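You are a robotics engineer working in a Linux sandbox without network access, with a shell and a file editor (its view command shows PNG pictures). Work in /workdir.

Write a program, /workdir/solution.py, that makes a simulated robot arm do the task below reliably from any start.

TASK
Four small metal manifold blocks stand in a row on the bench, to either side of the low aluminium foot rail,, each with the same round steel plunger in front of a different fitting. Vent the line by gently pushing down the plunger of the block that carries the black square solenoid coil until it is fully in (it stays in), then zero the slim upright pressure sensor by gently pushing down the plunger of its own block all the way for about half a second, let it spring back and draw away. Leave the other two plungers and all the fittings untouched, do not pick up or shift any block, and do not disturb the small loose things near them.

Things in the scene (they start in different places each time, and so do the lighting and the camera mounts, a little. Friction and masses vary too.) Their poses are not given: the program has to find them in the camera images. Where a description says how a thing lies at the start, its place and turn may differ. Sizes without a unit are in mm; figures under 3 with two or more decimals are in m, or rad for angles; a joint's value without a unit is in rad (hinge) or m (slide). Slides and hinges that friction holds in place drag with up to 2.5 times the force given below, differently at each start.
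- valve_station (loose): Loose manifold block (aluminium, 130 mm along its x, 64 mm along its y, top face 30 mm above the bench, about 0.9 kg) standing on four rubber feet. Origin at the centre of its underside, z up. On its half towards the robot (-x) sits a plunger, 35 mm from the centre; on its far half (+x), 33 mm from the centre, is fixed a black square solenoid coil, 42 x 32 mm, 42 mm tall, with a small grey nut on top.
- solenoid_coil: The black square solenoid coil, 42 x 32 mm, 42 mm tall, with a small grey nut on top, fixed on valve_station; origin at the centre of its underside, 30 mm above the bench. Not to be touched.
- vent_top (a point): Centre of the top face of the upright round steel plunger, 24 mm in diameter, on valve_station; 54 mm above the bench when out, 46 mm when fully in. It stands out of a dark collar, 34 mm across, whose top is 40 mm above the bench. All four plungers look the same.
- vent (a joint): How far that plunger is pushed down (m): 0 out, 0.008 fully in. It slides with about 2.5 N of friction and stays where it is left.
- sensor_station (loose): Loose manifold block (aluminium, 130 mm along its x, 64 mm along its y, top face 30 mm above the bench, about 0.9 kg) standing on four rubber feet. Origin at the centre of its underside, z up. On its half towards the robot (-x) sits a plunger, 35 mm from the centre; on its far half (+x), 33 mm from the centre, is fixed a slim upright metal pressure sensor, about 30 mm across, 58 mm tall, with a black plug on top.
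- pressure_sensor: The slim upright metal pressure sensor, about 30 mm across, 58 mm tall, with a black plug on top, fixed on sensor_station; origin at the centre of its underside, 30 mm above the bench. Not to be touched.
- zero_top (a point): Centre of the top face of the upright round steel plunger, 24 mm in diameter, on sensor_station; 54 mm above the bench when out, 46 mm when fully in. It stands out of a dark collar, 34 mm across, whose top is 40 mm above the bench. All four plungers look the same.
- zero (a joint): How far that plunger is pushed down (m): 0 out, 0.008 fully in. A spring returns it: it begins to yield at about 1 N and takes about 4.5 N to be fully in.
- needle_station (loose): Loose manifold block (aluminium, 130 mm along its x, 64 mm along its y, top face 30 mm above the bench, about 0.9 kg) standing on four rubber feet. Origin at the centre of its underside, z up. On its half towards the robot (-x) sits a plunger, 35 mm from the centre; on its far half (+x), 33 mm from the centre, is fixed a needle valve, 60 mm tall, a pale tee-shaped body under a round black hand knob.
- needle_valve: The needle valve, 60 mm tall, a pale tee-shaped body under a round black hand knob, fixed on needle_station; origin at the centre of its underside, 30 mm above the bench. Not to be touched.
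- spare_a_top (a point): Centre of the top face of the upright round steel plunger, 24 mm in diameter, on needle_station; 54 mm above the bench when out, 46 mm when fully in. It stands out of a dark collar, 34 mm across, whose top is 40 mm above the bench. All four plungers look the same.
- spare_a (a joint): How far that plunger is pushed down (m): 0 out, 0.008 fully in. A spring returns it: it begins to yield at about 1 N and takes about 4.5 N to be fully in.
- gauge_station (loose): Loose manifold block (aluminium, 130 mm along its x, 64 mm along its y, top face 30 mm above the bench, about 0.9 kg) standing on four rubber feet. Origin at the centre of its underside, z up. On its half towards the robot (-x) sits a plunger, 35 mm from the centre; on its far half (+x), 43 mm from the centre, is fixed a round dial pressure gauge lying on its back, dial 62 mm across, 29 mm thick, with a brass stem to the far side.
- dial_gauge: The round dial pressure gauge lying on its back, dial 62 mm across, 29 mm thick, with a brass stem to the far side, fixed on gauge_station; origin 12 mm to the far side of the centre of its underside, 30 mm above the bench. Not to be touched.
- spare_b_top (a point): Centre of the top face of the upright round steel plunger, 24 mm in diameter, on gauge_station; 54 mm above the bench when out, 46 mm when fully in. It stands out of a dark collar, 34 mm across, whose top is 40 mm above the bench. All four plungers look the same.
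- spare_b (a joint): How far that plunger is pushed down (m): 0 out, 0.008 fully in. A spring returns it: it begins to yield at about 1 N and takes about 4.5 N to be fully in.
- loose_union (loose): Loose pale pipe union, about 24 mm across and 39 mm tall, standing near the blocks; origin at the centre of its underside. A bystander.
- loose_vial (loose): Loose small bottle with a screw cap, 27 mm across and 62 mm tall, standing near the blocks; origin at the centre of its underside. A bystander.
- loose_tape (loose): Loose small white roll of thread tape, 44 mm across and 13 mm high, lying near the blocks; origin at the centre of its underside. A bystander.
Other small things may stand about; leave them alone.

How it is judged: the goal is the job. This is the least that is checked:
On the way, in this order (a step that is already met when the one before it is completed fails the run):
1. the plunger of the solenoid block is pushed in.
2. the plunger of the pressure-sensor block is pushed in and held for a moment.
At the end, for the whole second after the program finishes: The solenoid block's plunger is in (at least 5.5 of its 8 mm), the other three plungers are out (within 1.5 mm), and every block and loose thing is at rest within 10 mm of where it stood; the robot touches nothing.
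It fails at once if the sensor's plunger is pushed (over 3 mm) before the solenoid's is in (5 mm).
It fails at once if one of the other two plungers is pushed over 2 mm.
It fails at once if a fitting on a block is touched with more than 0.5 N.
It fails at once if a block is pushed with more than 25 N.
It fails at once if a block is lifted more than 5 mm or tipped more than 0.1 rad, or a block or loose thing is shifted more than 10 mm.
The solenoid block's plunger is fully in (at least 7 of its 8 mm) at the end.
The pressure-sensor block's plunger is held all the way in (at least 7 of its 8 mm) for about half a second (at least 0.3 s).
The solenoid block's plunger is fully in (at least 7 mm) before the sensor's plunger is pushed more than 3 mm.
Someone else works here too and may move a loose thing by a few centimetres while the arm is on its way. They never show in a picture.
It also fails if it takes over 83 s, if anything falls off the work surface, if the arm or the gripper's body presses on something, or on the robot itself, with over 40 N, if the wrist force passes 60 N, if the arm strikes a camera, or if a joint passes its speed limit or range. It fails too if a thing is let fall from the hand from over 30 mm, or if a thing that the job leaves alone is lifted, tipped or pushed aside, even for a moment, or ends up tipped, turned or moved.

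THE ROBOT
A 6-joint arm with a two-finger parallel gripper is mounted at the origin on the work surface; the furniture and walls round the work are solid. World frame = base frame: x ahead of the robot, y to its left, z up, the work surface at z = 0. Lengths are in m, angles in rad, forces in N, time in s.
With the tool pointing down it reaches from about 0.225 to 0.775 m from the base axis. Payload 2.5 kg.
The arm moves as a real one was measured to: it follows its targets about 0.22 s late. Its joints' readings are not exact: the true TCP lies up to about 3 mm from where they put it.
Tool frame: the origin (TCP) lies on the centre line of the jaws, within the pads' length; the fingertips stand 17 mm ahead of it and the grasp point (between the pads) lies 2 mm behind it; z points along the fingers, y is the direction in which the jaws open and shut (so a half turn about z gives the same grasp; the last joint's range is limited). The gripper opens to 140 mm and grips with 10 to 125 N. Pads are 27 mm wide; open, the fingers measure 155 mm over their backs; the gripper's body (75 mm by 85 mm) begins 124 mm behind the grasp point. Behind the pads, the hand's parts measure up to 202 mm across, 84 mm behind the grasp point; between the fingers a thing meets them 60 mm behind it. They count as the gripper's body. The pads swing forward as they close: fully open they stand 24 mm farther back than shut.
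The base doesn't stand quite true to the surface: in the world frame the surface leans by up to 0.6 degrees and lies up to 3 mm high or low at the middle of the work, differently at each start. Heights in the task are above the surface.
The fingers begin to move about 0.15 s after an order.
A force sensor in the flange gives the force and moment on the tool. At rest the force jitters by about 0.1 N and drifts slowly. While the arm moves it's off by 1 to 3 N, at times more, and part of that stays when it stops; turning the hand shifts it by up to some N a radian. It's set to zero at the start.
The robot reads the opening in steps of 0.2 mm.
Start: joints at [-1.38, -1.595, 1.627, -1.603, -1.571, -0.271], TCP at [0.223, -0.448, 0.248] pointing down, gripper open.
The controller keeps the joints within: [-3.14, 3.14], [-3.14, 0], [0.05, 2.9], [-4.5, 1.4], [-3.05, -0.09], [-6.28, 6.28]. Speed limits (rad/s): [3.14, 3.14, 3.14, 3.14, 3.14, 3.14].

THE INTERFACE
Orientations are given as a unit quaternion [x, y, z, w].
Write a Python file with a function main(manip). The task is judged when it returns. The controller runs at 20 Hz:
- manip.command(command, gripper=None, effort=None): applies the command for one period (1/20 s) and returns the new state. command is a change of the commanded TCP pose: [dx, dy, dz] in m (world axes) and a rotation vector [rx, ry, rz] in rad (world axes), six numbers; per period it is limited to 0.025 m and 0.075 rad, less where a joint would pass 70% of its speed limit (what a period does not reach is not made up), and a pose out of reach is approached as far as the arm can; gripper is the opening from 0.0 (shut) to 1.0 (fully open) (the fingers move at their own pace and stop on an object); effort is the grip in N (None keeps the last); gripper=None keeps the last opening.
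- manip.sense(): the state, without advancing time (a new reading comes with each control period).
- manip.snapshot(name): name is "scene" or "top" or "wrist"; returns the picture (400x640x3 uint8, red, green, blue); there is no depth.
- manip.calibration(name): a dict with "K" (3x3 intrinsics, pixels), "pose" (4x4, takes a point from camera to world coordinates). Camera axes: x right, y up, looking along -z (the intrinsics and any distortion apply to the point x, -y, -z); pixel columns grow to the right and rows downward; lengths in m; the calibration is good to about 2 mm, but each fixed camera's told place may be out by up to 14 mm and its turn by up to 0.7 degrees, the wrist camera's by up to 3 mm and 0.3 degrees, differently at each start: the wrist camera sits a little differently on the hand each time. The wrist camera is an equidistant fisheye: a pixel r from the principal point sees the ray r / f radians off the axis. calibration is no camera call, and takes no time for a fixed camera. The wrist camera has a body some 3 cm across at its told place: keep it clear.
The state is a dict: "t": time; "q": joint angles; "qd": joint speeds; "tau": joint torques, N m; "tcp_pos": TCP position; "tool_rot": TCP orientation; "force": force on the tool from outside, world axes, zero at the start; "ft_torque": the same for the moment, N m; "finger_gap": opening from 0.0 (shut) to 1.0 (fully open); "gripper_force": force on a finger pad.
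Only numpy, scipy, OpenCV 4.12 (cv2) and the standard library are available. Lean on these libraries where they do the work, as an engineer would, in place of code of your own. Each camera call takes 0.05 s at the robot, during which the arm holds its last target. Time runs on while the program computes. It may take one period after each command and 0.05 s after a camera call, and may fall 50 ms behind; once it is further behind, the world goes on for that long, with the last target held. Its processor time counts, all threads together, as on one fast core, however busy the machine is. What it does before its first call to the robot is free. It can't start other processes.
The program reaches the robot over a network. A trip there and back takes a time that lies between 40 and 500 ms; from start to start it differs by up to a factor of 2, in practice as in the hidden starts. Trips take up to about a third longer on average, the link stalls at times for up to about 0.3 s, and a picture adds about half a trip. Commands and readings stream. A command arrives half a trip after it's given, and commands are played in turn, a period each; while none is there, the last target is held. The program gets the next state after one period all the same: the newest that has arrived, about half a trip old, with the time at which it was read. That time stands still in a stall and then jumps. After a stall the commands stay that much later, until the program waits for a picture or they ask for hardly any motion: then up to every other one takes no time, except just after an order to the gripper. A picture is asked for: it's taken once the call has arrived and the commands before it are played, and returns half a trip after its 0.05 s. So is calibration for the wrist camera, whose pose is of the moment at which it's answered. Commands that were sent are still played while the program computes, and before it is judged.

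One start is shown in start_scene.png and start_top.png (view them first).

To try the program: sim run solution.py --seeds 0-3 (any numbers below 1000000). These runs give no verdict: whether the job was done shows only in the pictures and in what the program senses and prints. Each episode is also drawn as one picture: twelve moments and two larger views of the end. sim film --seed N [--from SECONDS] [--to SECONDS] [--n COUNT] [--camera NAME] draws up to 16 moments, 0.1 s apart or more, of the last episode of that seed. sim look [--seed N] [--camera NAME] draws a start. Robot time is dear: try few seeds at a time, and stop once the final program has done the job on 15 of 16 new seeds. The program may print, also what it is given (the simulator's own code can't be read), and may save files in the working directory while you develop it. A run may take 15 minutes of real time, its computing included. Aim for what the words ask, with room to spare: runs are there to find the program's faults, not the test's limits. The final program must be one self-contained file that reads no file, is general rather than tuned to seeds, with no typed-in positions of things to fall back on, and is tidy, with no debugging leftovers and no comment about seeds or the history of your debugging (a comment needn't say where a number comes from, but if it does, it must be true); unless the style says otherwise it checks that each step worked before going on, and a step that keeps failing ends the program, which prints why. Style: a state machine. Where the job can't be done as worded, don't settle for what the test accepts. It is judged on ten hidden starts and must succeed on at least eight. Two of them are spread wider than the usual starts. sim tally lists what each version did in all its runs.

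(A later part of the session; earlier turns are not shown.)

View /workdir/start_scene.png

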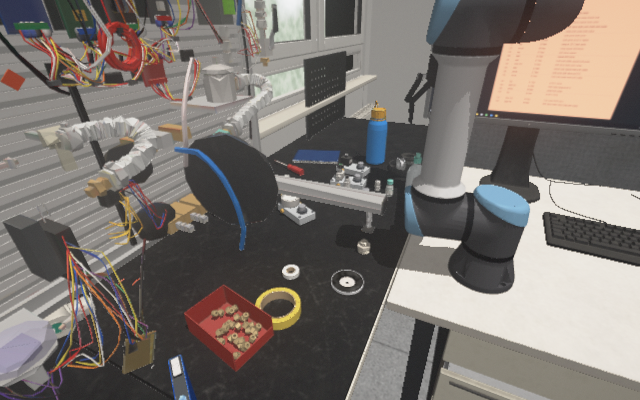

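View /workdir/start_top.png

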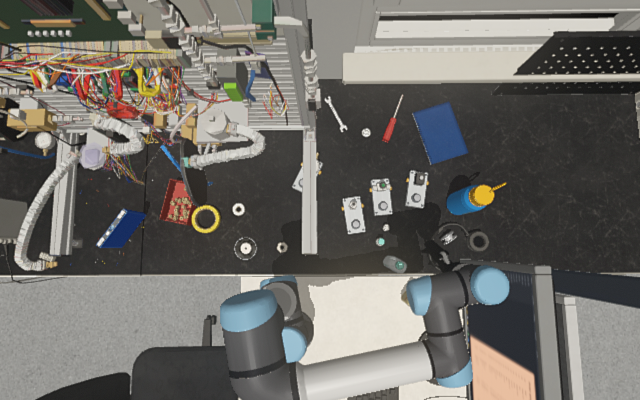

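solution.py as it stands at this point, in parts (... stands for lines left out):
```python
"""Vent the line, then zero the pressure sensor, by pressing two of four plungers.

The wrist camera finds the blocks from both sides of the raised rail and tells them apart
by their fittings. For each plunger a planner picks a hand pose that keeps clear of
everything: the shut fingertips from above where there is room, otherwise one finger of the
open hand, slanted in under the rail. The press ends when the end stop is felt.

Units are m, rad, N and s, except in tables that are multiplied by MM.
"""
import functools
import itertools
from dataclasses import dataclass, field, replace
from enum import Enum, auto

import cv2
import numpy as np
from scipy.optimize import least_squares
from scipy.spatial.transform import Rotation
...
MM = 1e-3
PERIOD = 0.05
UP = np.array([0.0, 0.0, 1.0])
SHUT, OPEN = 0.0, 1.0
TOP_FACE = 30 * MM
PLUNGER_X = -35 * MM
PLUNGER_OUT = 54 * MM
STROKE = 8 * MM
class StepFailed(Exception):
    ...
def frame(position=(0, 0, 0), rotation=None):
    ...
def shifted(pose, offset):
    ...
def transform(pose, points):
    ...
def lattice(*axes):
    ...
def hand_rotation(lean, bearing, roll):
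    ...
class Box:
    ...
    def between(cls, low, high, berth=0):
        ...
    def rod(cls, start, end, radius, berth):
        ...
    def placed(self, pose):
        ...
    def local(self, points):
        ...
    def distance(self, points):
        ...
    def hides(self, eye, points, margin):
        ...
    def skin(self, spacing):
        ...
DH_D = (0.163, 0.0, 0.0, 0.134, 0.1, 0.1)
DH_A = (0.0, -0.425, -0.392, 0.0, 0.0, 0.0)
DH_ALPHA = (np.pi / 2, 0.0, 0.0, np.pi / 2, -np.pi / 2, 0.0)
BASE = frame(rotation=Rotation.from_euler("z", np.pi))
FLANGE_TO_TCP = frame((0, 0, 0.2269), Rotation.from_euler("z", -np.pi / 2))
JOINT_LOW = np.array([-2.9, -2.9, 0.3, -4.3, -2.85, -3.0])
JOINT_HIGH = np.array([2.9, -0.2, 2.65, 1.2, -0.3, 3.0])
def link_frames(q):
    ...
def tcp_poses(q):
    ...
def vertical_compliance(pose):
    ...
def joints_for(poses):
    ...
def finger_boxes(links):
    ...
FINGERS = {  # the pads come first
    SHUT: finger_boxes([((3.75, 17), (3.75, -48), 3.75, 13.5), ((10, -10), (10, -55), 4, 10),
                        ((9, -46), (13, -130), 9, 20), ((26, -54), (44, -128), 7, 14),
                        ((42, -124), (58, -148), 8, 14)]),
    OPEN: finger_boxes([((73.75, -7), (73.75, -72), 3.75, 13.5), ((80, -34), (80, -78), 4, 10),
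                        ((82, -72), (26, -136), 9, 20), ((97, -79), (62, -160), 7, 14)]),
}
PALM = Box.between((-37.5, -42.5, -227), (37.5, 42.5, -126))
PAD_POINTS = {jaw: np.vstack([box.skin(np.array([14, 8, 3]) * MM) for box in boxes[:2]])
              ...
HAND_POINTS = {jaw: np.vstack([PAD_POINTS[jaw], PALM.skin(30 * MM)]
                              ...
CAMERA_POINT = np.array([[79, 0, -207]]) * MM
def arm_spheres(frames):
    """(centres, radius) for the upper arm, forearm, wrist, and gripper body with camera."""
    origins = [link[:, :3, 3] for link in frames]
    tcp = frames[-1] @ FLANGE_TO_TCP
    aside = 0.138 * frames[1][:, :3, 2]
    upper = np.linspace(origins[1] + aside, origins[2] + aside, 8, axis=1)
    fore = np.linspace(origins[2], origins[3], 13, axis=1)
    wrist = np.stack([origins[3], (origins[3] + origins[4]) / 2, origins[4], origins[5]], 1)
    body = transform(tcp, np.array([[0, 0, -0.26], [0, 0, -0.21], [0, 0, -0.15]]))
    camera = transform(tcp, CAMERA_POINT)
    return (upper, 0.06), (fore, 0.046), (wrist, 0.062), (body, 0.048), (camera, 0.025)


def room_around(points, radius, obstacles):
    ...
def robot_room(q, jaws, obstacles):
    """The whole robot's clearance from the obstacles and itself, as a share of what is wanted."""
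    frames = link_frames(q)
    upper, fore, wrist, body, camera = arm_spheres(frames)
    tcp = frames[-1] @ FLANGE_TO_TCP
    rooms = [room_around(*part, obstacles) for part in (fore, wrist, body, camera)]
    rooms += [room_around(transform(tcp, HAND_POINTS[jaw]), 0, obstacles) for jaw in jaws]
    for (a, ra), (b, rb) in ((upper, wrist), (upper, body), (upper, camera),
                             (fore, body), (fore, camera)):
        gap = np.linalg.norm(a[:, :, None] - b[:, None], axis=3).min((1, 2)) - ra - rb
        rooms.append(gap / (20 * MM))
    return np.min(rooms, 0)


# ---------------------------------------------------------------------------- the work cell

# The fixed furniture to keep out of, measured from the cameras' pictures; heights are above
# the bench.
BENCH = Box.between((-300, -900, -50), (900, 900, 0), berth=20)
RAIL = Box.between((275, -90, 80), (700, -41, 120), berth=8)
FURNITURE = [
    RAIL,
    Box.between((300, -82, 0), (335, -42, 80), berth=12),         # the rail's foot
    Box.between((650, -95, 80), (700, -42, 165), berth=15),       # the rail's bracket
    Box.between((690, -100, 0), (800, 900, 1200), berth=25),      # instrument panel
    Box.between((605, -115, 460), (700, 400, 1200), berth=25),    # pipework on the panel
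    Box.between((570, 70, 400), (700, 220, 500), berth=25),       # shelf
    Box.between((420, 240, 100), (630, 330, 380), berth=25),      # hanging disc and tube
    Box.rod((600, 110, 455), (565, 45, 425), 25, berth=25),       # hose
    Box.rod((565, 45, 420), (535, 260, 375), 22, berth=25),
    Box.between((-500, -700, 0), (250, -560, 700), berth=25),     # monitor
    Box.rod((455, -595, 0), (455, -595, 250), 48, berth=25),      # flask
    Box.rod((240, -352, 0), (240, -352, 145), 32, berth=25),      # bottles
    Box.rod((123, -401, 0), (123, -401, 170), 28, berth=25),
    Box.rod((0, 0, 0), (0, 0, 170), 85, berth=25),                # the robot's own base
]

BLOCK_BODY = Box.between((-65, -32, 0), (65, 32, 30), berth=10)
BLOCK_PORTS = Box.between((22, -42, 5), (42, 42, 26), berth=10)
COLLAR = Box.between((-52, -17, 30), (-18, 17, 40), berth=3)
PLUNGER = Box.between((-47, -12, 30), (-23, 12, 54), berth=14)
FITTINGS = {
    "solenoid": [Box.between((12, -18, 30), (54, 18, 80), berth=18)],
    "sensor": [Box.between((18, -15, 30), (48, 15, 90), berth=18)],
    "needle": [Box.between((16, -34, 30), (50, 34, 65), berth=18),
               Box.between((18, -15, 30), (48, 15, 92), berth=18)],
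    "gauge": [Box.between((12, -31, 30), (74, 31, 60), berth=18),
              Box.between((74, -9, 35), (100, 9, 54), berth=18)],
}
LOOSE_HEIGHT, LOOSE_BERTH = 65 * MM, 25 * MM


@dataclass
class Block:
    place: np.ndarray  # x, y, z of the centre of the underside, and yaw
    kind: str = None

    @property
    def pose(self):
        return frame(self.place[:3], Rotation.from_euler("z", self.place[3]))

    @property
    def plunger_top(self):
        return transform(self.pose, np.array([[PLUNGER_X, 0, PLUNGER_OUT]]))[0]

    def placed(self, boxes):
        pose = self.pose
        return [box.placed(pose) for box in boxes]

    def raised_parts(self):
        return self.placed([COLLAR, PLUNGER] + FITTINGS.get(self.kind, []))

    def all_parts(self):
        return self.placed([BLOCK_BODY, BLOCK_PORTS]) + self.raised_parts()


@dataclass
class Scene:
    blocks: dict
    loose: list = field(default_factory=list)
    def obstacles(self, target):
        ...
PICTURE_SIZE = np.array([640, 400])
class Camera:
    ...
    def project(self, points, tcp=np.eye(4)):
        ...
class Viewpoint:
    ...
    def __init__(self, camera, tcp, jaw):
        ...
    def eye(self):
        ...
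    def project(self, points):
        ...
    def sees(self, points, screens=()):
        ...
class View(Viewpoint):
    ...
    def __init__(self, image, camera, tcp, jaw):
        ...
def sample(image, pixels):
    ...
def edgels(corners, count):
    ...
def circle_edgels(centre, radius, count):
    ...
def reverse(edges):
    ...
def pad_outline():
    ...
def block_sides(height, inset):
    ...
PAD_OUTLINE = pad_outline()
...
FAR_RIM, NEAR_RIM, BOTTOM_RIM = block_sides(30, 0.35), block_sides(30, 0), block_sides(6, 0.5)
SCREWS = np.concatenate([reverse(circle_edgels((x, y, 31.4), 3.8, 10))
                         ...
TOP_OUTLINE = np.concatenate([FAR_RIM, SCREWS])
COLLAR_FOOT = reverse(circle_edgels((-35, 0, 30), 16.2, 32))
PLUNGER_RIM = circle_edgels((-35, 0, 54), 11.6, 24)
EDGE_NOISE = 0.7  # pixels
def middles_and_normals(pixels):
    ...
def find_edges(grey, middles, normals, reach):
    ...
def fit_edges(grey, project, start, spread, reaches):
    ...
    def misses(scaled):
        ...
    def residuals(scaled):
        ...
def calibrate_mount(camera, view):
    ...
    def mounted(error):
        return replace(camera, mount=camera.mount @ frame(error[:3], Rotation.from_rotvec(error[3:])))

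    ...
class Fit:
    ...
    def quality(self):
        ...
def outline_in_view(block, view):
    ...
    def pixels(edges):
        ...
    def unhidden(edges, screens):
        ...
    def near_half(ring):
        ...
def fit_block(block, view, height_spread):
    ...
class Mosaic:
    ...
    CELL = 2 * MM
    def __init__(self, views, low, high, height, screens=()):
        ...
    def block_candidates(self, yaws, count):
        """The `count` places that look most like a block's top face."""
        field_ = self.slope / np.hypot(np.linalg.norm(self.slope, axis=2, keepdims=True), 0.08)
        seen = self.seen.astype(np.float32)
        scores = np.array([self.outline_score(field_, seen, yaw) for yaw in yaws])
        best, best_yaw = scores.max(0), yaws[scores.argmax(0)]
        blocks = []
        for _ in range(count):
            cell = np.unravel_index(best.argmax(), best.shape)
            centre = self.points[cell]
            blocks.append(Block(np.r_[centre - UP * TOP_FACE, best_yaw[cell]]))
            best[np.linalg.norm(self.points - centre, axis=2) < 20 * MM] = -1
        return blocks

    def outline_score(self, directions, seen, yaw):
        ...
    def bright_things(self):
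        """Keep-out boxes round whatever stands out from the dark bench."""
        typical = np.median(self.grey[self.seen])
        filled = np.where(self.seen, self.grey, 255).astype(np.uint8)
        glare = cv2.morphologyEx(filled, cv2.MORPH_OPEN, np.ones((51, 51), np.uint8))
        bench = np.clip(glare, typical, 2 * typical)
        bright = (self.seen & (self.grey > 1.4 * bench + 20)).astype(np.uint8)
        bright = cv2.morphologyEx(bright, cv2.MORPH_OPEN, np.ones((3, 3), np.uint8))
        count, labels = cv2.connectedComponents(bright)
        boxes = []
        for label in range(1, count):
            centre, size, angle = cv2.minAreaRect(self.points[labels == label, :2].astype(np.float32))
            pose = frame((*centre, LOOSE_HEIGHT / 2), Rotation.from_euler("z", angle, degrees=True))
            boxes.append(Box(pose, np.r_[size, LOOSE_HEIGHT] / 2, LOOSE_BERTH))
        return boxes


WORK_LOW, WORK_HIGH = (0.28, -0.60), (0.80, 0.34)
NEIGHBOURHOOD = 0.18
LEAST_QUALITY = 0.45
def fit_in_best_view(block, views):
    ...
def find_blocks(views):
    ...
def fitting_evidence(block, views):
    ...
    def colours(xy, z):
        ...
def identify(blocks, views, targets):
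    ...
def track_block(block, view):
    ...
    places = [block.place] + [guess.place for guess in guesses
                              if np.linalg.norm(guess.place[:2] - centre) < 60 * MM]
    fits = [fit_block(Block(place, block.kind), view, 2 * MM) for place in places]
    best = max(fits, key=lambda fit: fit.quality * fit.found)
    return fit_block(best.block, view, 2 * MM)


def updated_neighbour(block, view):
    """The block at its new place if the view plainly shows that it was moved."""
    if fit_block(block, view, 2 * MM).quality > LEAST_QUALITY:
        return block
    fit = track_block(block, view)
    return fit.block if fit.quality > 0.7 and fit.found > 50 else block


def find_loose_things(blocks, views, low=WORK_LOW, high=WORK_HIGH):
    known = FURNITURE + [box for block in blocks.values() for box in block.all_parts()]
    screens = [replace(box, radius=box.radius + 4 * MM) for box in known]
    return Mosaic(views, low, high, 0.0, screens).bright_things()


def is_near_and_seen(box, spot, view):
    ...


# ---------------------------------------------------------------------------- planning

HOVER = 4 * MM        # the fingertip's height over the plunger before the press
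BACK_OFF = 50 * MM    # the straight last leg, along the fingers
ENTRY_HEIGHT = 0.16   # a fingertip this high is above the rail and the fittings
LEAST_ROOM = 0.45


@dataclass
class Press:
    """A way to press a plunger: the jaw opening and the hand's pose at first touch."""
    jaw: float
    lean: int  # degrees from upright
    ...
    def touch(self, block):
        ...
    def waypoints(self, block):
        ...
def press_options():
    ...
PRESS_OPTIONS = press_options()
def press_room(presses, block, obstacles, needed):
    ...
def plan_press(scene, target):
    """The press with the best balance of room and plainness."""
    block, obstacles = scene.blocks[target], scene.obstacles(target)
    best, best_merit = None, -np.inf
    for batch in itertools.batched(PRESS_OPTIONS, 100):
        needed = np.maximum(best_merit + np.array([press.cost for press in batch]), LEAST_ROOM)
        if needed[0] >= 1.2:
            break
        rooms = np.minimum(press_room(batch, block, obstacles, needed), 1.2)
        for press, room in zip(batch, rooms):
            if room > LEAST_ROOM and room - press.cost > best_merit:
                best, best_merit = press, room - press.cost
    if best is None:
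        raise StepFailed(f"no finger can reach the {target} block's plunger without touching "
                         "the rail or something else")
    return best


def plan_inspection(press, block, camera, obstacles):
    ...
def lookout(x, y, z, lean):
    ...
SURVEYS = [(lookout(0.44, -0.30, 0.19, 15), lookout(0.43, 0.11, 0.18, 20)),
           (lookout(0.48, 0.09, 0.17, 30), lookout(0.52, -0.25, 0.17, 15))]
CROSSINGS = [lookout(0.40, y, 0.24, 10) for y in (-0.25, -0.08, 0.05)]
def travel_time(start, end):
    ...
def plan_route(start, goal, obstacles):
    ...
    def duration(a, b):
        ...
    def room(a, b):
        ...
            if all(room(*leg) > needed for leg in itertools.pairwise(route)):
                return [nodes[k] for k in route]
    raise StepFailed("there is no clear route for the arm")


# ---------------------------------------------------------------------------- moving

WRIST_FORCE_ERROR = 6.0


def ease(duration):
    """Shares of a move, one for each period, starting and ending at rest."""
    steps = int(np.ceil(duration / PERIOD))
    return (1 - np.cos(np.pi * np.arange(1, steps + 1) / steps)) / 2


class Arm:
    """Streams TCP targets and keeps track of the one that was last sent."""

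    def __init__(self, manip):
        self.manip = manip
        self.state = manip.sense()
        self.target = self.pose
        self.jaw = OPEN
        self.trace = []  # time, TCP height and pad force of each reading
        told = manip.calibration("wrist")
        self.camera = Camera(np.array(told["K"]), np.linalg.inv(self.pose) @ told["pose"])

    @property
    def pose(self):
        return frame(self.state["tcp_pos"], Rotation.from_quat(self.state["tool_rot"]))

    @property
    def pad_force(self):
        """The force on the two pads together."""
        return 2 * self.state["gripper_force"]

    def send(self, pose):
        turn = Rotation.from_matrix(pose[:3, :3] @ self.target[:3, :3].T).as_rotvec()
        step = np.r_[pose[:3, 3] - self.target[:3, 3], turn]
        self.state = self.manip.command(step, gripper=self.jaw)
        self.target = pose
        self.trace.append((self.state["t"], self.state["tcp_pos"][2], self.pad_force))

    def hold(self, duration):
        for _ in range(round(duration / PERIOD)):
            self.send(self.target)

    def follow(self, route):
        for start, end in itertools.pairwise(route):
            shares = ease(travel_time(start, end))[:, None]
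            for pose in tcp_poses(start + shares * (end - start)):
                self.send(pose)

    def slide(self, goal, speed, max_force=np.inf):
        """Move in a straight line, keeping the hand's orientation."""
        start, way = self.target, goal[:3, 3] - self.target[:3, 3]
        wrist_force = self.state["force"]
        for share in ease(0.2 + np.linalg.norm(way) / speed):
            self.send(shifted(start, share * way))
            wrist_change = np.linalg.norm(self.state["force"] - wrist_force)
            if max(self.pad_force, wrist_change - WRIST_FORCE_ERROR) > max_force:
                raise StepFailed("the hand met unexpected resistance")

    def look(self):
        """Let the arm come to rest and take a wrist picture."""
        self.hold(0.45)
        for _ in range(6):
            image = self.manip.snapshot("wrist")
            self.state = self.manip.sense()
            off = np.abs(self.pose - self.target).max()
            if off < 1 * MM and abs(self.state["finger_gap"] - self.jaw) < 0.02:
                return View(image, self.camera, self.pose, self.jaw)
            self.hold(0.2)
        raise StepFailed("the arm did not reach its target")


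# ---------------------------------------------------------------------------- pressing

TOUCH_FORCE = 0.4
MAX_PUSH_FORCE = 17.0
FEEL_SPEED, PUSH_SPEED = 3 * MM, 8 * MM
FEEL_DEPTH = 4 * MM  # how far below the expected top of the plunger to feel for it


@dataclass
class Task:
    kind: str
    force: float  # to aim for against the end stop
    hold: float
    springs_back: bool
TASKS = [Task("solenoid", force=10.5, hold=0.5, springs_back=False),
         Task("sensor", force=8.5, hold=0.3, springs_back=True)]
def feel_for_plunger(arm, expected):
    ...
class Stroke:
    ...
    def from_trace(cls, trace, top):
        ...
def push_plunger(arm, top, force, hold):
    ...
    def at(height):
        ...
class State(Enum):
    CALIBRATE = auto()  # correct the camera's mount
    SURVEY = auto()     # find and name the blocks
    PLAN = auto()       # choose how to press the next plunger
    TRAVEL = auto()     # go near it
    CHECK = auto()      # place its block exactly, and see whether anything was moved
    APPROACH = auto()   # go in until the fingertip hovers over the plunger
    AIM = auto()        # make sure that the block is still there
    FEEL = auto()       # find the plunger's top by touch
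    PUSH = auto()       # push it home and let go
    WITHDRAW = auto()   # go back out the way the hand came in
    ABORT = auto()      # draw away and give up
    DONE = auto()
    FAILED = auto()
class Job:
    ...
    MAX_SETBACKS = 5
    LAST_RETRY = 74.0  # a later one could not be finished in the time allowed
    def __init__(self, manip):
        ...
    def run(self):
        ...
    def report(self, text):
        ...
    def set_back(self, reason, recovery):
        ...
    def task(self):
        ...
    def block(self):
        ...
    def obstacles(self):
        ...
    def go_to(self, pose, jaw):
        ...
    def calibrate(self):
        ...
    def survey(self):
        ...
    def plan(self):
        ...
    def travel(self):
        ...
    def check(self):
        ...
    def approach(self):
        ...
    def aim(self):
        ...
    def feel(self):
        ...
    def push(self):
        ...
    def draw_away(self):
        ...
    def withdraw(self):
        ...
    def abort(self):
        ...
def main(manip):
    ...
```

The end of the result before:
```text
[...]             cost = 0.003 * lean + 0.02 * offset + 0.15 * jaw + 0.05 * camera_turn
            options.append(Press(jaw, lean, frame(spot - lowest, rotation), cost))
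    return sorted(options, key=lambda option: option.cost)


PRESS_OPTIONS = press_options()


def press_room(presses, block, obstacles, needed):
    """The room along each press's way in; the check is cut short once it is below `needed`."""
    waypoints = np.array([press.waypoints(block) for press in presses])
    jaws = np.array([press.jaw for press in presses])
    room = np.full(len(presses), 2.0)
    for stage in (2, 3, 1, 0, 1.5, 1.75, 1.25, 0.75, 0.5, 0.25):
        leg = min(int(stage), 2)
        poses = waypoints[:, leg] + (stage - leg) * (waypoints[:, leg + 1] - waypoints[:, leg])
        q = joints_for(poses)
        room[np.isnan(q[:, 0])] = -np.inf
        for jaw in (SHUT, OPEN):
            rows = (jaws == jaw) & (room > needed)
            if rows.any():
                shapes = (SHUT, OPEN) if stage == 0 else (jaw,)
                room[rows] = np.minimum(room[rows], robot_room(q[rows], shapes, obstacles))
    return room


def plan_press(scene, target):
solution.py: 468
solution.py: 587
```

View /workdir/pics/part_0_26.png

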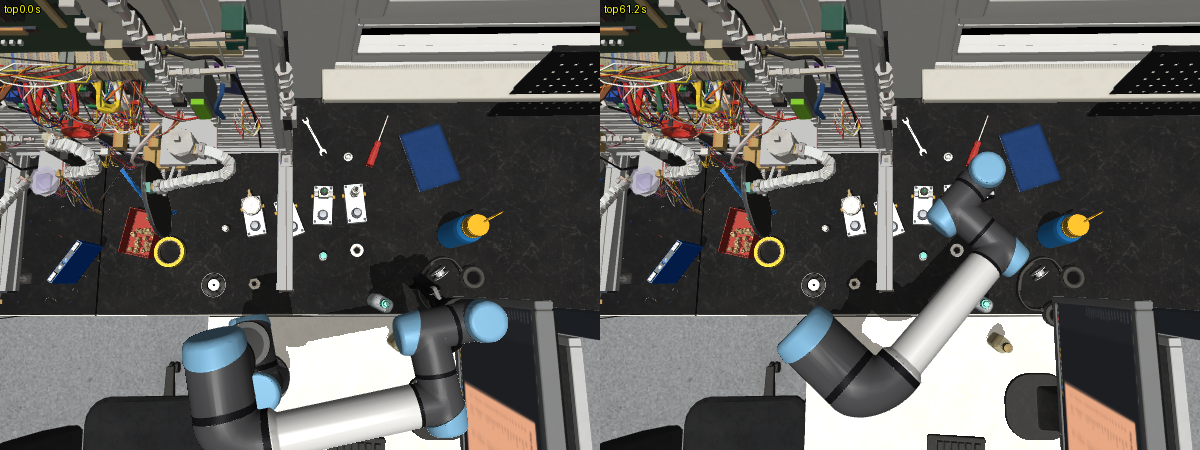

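```bash
cd /workdir; python3 - <<'E'
s=open('solution.py').read()
def rep(a,b):
    global s
    assert s.count(a)==1,a
    s=s.replace(a,b)
def cut(a,b,new):
    global s
    i=s.index(a);j=s.index(b,i);s=s[:i]+new+s[j:]
cut('open hand, slanted in','"""\nimport','''open hand, slanted in under the rail. The finger finds the plunger's top by touch, pushes one
measured stroke, and the forces felt on the way confirm it. `Job` is the state machine.

Units are m, rad, N and s, except that the tables of shapes are written in mm.
''')
cut("def updated_neighbour","def find_loose_things",'''def updated_neighbour(block, view):
    """The block as this view places it if it shows plainly, otherwise as it was known."""
    fit = fit_block(block, view, 2 * MM)
    if fit.quality < LEAST_QUALITY:
        fit = track_block(block, view)
    return fit.block if fit.quality > 0.7 and fit.found > 60 else block


''')
rep("field_ = self.slope / np.hypot(np.linalg.norm(self.slope, axis=2, keepdims=True), 0.08)","steepness = np.linalg.norm(self.slope, axis=2, keepdims=True)\n        directions = self.slope / np.hypot(steepness, 0.08)")
rep("outline_score(field_,","outline_score(directions,")
rep("        return replace(camera, mount=camera.mount @ frame(error[:3], Rotation.from_rotvec(error[3:])))","        correction = frame(error[:3], Rotation.from_rotvec(error[3:]))\n        return replace(camera, mount=camera.mount @ correction)")
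rep("            centre, size, angle = cv2.minAreaRect(self.points[labels == label, :2].astype(np.float32))","            cells = self.points[labels == label, :2].astype(np.float32)\n            centre, size, angle = cv2.minAreaRect(cells)")
rep("    hold: float\n","    hold: float   # pause at the bottom; slowing down and starting up add about 0.3 s\n")
rep("LEAST_ROOM = 0.45\n","LEAST_ROOM = 0.45     # the least share of an obstacle's berth that a plan may leave\n")
rep("WRIST_FORCE_ERROR = 6.0\n","WRIST_FORCE_ERROR = 6.0  # allowance for the wrist sensor's error in motion\n")
rep("loose: list = field(default_factory=list)","loose: list")
rep("dataclass, field, replace","dataclass, replace")
rep('"""(centres, radius) for the upper arm, forearm, wrist, and gripper body with camera."""','"""(centres, radius) for the upper arm, forearm, wrist, gripper body and camera."""')
rep("        if needed[0] >= 1.2:","        if needed[0] >= AMPLE_ROOM:")
rep("needed), 1.2)","needed), AMPLE_ROOM)")
rep("may leave\n","may leave\nAMPLE_ROOM = 1.2      # more than this earns a plan nothing\n")
open('solution.py','w').write(s)
E
awk 'length>100' solution.py; sim run solution.py --seeds 1000-1015 > final.txt; grep -v -e drawn -e 'block at' -e printed final.txt
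```

```text
seed 1000: ran (38.28 s, 2.58 s of it while the program computed)
  peaks (forces smoothed over 0.04 s; joint_speed as a share of its limit): {'wrist_N': 12.87, 'joint_speed': 0.22}
      7.3 s  pressing the solenoid block's plunger with shut fingers, 0 degrees from upright
     21.3 s  pushed 8.2 mm with up to 12.0 N, fully in for 0.95 s, followed the finger back to 8.0 mm
     23.4 s  pressing the sensor block's plunger with shut fingers, 0 degrees from upright
     34.5 s  pushed 8.3 mm with up to 7.1 N, fully in for 0.69 s, followed the finger back to 0.3 mm
     36.6 s  the job is done
seed 1001: ran (41.55 s, 2.41 s of it while the program computed)
  peaks (forces smoothed over 0.04 s; joint_speed as a share of its limit): {'wrist_N': 10.83, 'joint_speed': 0.32}
      8.0 s  pressing the solenoid block's plunger with shut fingers, 50 degrees from upright
     22.9 s  pushed 8.5 mm with up to 8.0 N, fully in for 1.10 s, followed the finger back to 8.0 mm
     25.4 s  pressing the sensor block's plunger with shut fingers, 20 degrees from upright
     37.7 s  pushed 8.4 mm with up to 9.5 N, fully in for 0.75 s, followed the finger back to 0.4 mm
     39.9 s  the job is done
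seed 1002: ran (42.42 s, 3.23 s of it while the program computed)
  peaks (forces smoothed over 0.04 s; joint_speed as a share of its limit): {'wrist_N': 9.01, 'joint_speed': 0.32}
      7.1 s  pressing the solenoid block's plunger with one finger, 80 degrees from upright
     23.4 s  pushed 8.4 mm with up to 8.1 N, fully in for 1.00 s, followed the finger back to 8.0 mm
     26.3 s  pressing the sensor block's plunger with shut fingers, 0 degrees from upright
     38.6 s  pushed 8.3 mm with up to 8.4 N, fully in for 0.76 s, followed the finger back to 0.2 mm
     40.8 s  the job is done
seed 1003: ran (39.33 s, 3.11 s of it while the program computed)
  peaks (forces smoothed over 0.04 s; joint_speed as a share of its limit): {'wrist_N': 13.63, 'joint_speed': 0.24}
      7.0 s  pressing the solenoid block's plunger with shut fingers, 0 degrees from upright
     21.8 s  pushed 8.2 mm with up to 12.4 N, fully in for 1.01 s, followed the finger back to 8.0 mm
     23.9 s  pressing the sensor block's plunger with shut fingers, 0 degrees from upright
     35.5 s  pushed 8.3 mm with up to 8.4 N, fully in for 0.73 s, followed the finger back to 0.3 mm
     37.7 s  the job is done
seed 1004: ran (40.09 s, 2.19 s of it while the program computed)
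  peaks (forces smoothed over 0.04 s; joint_speed as a share of its limit): {'wrist_N': 11.81, 'joint_speed': 0.29}
      7.4 s  pressing the solenoid block's plunger with shut fingers, 0 degrees from upright
     22.3 s  pushed 8.3 mm with up to 10.8 N, fully in for 1.05 s, followed the finger back to 8.0 mm
     24.5 s  pressing the sensor block's plunger with shut fingers, 0 degrees from upright
     36.2 s  pushed 8.3 mm with up to 9.0 N, fully in for 0.70 s, followed the finger back to 0.1 mm
     38.3 s  the job is done
seed 1005: ran (43.37 s, 2.23 s of it while the program computed)
  peaks (forces smoothed over 0.04 s; joint_speed as a share of its limit): {'wrist_N': 17.87, 'joint_speed': 0.33}
      8.0 s  pressing the solenoid block's plunger with shut fingers, 30 degrees from upright
     21.8 s  pushed 8.5 mm with up to 13.8 N, fully in for 1.21 s, followed the finger back to 8.0 mm
     24.1 s  pressing the sensor block's plunger with one finger, 65 degrees from upright
     38.8 s  pushed 8.3 mm with up to 6.7 N, fully in for 0.72 s, followed the finger back to 0.0 mm
     41.5 s  the job is done
seed 1006: ran (37.76 s, 2.03 s of it while the program computed)
  peaks (forces smoothed over 0.04 s; joint_speed as a share of its limit): {'wrist_N': 9.5, 'joint_speed': 0.25}
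      7.1 s  pressing the solenoid block's plunger with shut fingers, 10 degrees from upright
     20.7 s  pushed 8.4 mm with up to 7.8 N, fully in for 1.05 s, followed the finger back to 8.0 mm
     22.7 s  pressing the sensor block's plunger with shut fingers, 0 degrees from upright
     34.0 s  pushed 8.2 mm with up to 8.7 N, fully in for 0.70 s, followed the finger back to 0.2 mm
     36.1 s  the job is done
seed 1007: ran (40.39 s, 2.43 s of it while the program computed)
  peaks (forces smoothed over 0.04 s; joint_speed as a share of its limit): {'wrist_N': 8.65, 'joint_speed': 0.34}
      7.6 s  pressing the solenoid block's plunger with shut fingers, 10 degrees from upright
     22.3 s  pushed 8.5 mm with up to 8.1 N, fully in for 1.15 s, followed the finger back to 8.0 mm
     24.5 s  pressing the sensor block's plunger with shut fingers, 0 degrees from upright
     36.5 s  pushed 8.3 mm with up to 7.7 N, fully in for 0.75 s, followed the finger back to 0.5 mm
     38.6 s  the job is done
seed 1008: ran (39.87 s, 2.97 s of it while the program computed)
  peaks (forces smoothed over 0.04 s; joint_speed as a share of its limit): {'wrist_N': 11.98, 'joint_speed': 0.24}
      6.9 s  pressing the solenoid block's plunger with shut fingers, 0 degrees from upright
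     21.9 s  pushed 8.3 mm with up to 11.0 N, fully in for 1.05 s, followed the finger back to 8.0 mm
     24.0 s  pressing the sensor block's plunger with shut fingers, 20 degrees from upright
     36.1 s  pushed 8.5 mm with up to 8.0 N, fully in for 0.82 s, followed the finger back to 0.6 mm
     38.3 s  the job is done
seed 1009: ran (43.45 s, 3.09 s of it while the program computed)
  peaks (forces smoothed over 0.04 s; joint_speed as a share of its limit): {'wrist_N': 11.89, 'joint_speed': 0.26}
      8.0 s  pressing the solenoid block's plunger with shut fingers, 0 degrees from upright
     23.5 s  pushed 8.3 mm with up to 10.8 N, fully in for 1.07 s, followed the finger back to 8.0 mm
     25.6 s  pressing the sensor block's plunger with one finger, 70 degrees from upright
     38.9 s  pushed 8.3 mm with up to 6.6 N, fully in for 0.74 s, followed the finger back to 0.2 mm
     41.6 s  the job is done
seed 1010: ran (40.63 s, 4.32 s of it while the program computed)
  peaks (forces smoothed over 0.04 s; joint_speed as a share of its limit): {'wrist_N': 12.2, 'joint_speed': 0.22}
      7.3 s  pressing the solenoid block's plunger with shut fingers, 0 degrees from upright
     23.6 s  pushed 8.3 mm with up to 11.2 N, fully in for 1.05 s, followed the finger back to 8.0 mm
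     25.8 s  pressing the sensor block's plunger with shut fingers, 0 degrees from upright
     36.8 s  pushed 8.3 mm with up to 8.3 N, fully in for 0.61 s, followed the finger back to 0.2 mm
     38.9 s  the job is done
seed 1011: ran (41.13 s, 3.37 s of it while the program computed)
  peaks (forces smoothed over 0.04 s; joint_speed as a share of its limit): {'wrist_N': 14.8, 'joint_speed': 0.22}
      8.0 s  pressing the solenoid block's plunger with shut fingers, 0 degrees from upright
     23.1 s  pushed 8.2 mm with up to 13.7 N, fully in for 0.88 s, followed the finger back to 8.0 mm
     25.2 s  pressing the sensor block's plunger with shut fingers, 10 degrees from upright
     37.1 s  pushed 8.3 mm with up to 6.6 N, fully in for 0.76 s, followed the finger back to 0.0 mm
     39.3 s  the job is done
seed 1012: ran (40.51 s, 3.79 s of it while the program computed)
  peaks (forces smoothed over 0.04 s; joint_speed as a share of its limit): {'wrist_N': 11.1, 'joint_speed': 0.3}
      7.2 s  pressing the solenoid block's plunger with one finger, 45 degrees from upright
     23.1 s  pushed 8.4 mm with up to 10.6 N, fully in for 1.08 s, followed the finger back to 8.0 mm
     25.6 s  pressing the sensor block's plunger with shut fingers, 0 degrees from upright
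     36.7 s  pushed 8.3 mm with up to 7.7 N, fully in for 0.77 s, followed the finger back to 0.5 mm
     38.8 s  the job is done
seed 1013: ran (39.59 s, 2.48 s of it while the program computed)
  peaks (forces smoothed over 0.04 s; joint_speed as a share of its limit): {'wrist_N': 13.9, 'joint_speed': 0.36}
      7.2 s  pressing the solenoid block's plunger with shut fingers, 0 degrees from upright
     21.5 s  pushed 8.3 mm with up to 12.8 N, fully in for 0.93 s, followed the finger back to 8.0 mm
     23.6 s  pressing the sensor block's plunger with shut fingers, 0 degrees from upright
     35.8 s  pushed 8.2 mm with up to 9.8 N, fully in for 0.74 s, followed the finger back to -0.0 mm
     37.9 s  the job is done
seed 1014: ran (41.94 s, 3.92 s of it while the program computed)
  peaks (forces smoothed over 0.04 s; joint_speed as a share of its limit): {'wrist_N': 9.23, 'joint_speed': 0.36}
      7.2 s  pressing the solenoid block's plunger with shut fingers, 10 degrees from upright
     22.8 s  pushed 8.4 mm with up to 8.6 N, fully in for 0.99 s, followed the finger back to 8.0 mm
     25.0 s  pressing the sensor block's plunger with shut fingers, 0 degrees from upright
     38.1 s  pushed 8.3 mm with up to 8.7 N, fully in for 0.70 s, followed the finger back to 0.5 mm
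     40.3 s  the job is done
seed 1015: ran (39.71 s, 3.11 s of it while the program computed)
  peaks (forces smoothed over 0.04 s; joint_speed as a share of its limit): {'wrist_N': 13.75, 'joint_speed': 0.33}
      7.4 s  pressing the solenoid block's plunger with shut fingers, 20 degrees from upright
     21.9 s  pushed 8.5 mm with up to 12.0 N, fully in for 1.13 s, followed the finger back to 8.0 mm
     24.1 s  pressing the sensor block's plunger with shut fingers, 0 degrees from upright
     35.9 s  pushed 8.3 mm with up to 8.0 N, fully in for 0.77 s, followed the finger back to 0.5 mm
     38.0 s  the job is done
16 run
```

```bash
cd /workdir; grep drawn final.txt | awk '{print $2,$5}' > l.txt; for s in $(seq 1000 1015); do sim film --seed $s --n 2 --camera top | awk '{print $2}'; done > l2.txt; python3 -c "
import cv2,numpy as np
o=[];w=[]
for l,f2 in zip(open('l.txt'),open('l2.txt')):
    s,f=l.split();im=cv2.imread(f)[675:1125,:600];a=im[20:320,130:470].copy();cv2.putText(a,s,(5,20),0,.7,(0,255,255),2);w.append(cv2.resize(a,None,fx=1.35,fy=1.35))
    t=cv2.imread(f2.strip());A,B=t[130:310,190:440],t[130:310,790:1040];g=lambda x:cv2.cvtColor(x,6)
    o.append(cv2.resize(np.dstack([g(B),g(B),g(A)]),None,fx=1.85,fy=1.85,interpolation=2))
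for n,x in(('m.png',w),('a.png',o)): cv2.imwrite(n,np.vstack([np.hstack(x[i:i+4]) for i in range(0,16,4)]))"; sim tally
```

View /workdir/m.png

View /workdir/a.png

```text
version 1, e0.py: 1 runs, on seeds 5; peak wrist force 0 N, highest fall 0 mm, largest shift of a thing to be left alone 0 mm
version 2, e1.py: 1 runs, on seeds 5; peak wrist force 1 N, highest fall 0 mm, largest shift of a thing to be left alone 0 mm
version 3, e2.py: 1 runs, on seeds 14; peak wrist force 1 N, highest fall 0 mm, largest shift of a thing to be left alone 0 mm
version 4, dev.py: 1 runs, on seeds 5; peak wrist force 26 N, highest fall 0 mm, largest shift of a thing to be left alone 0 mm
version 5, dev.py: 3 runs, on seeds 6,18,23; peak wrist force 10 N, highest fall 0 mm, largest shift of a thing to be left alone 0 mm
version 6, dev.py: 8 runs, on seeds 2,10-11,16,20,22,25,27; peak wrist force 21 N, highest fall 0 mm, largest shift of a thing to be left alone 0 mm
version 7, dev.py: 8 runs, on seeds 10,17,21,25,29,100-102; peak wrist force 16 N, highest fall 0 mm, largest shift of a thing to be left alone 0 mm
version 8, dev.py: 2 runs, on seeds 21,26; peak wrist force 13 N, highest fall 0 mm, largest shift of a thing to be left alone 0 mm
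version 9, solution.py as it stands: 16 runs, on seeds 1000-1015; peak wrist force 18 N, highest fall 0 mm, largest shift of a thing to be left alone 0 mm
```

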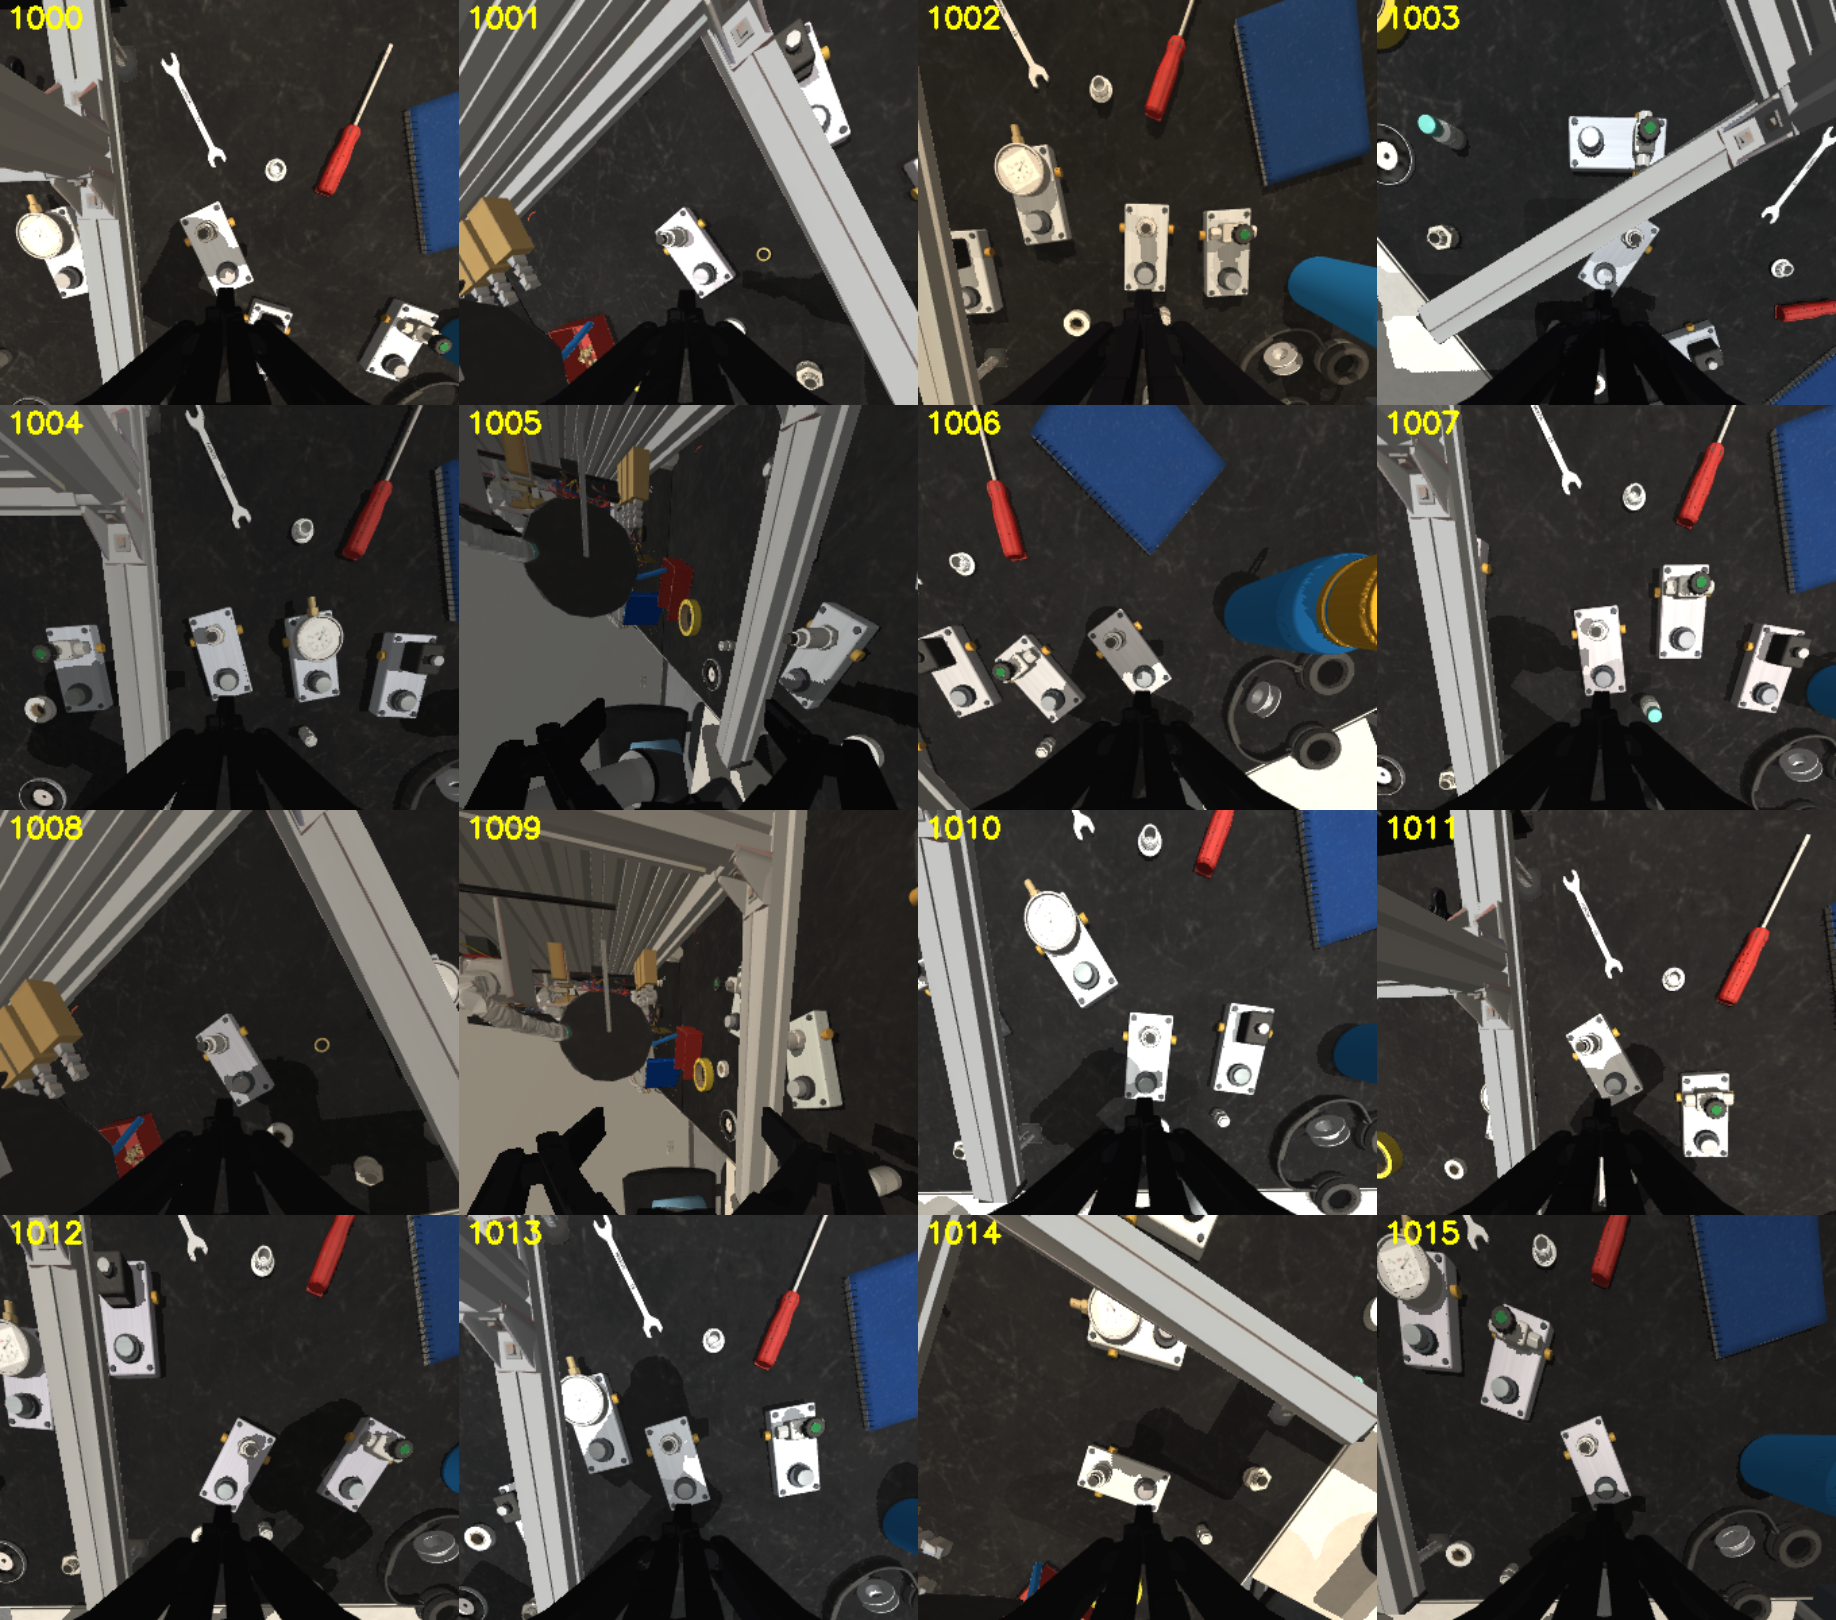

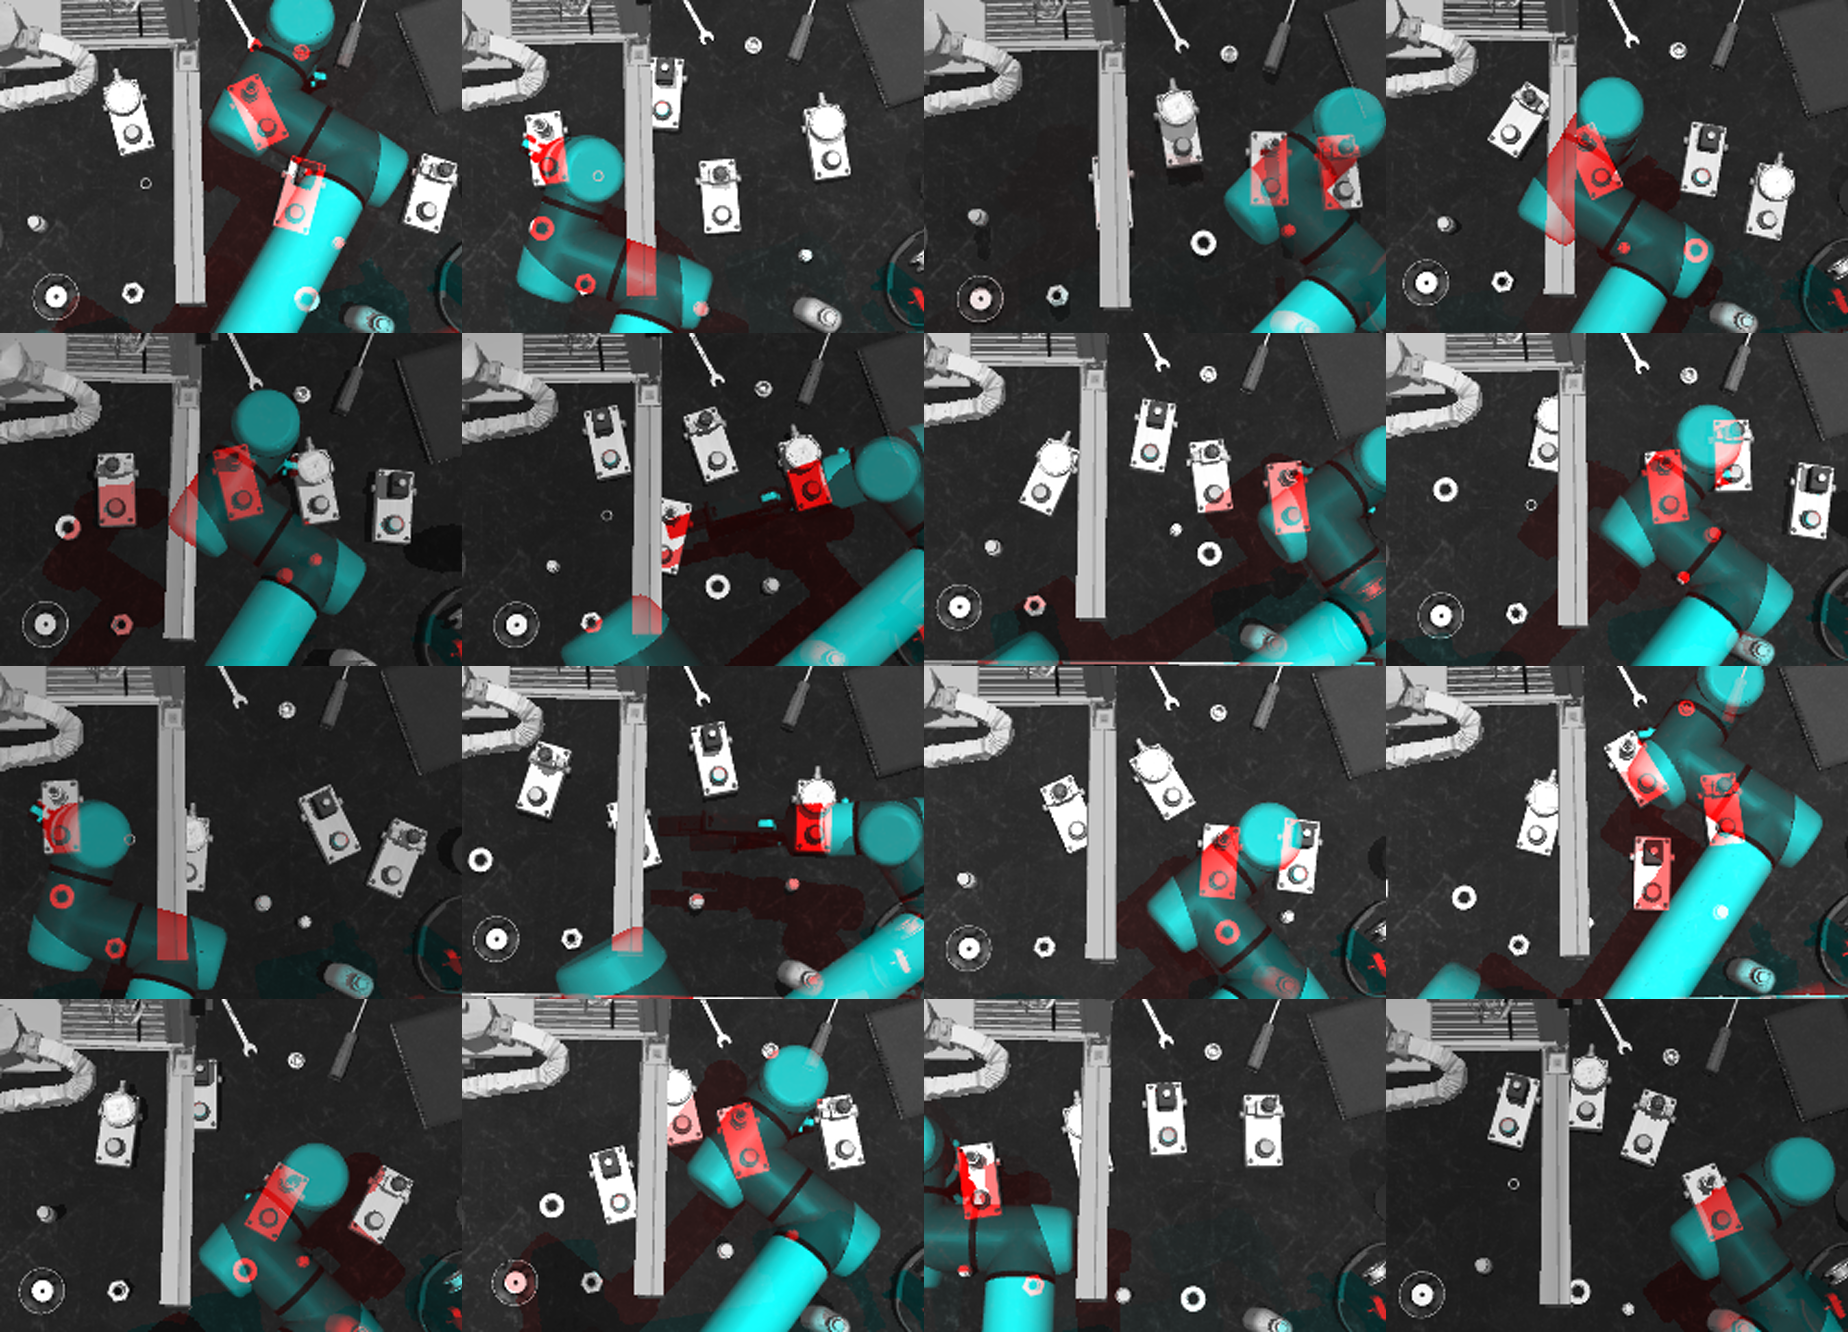

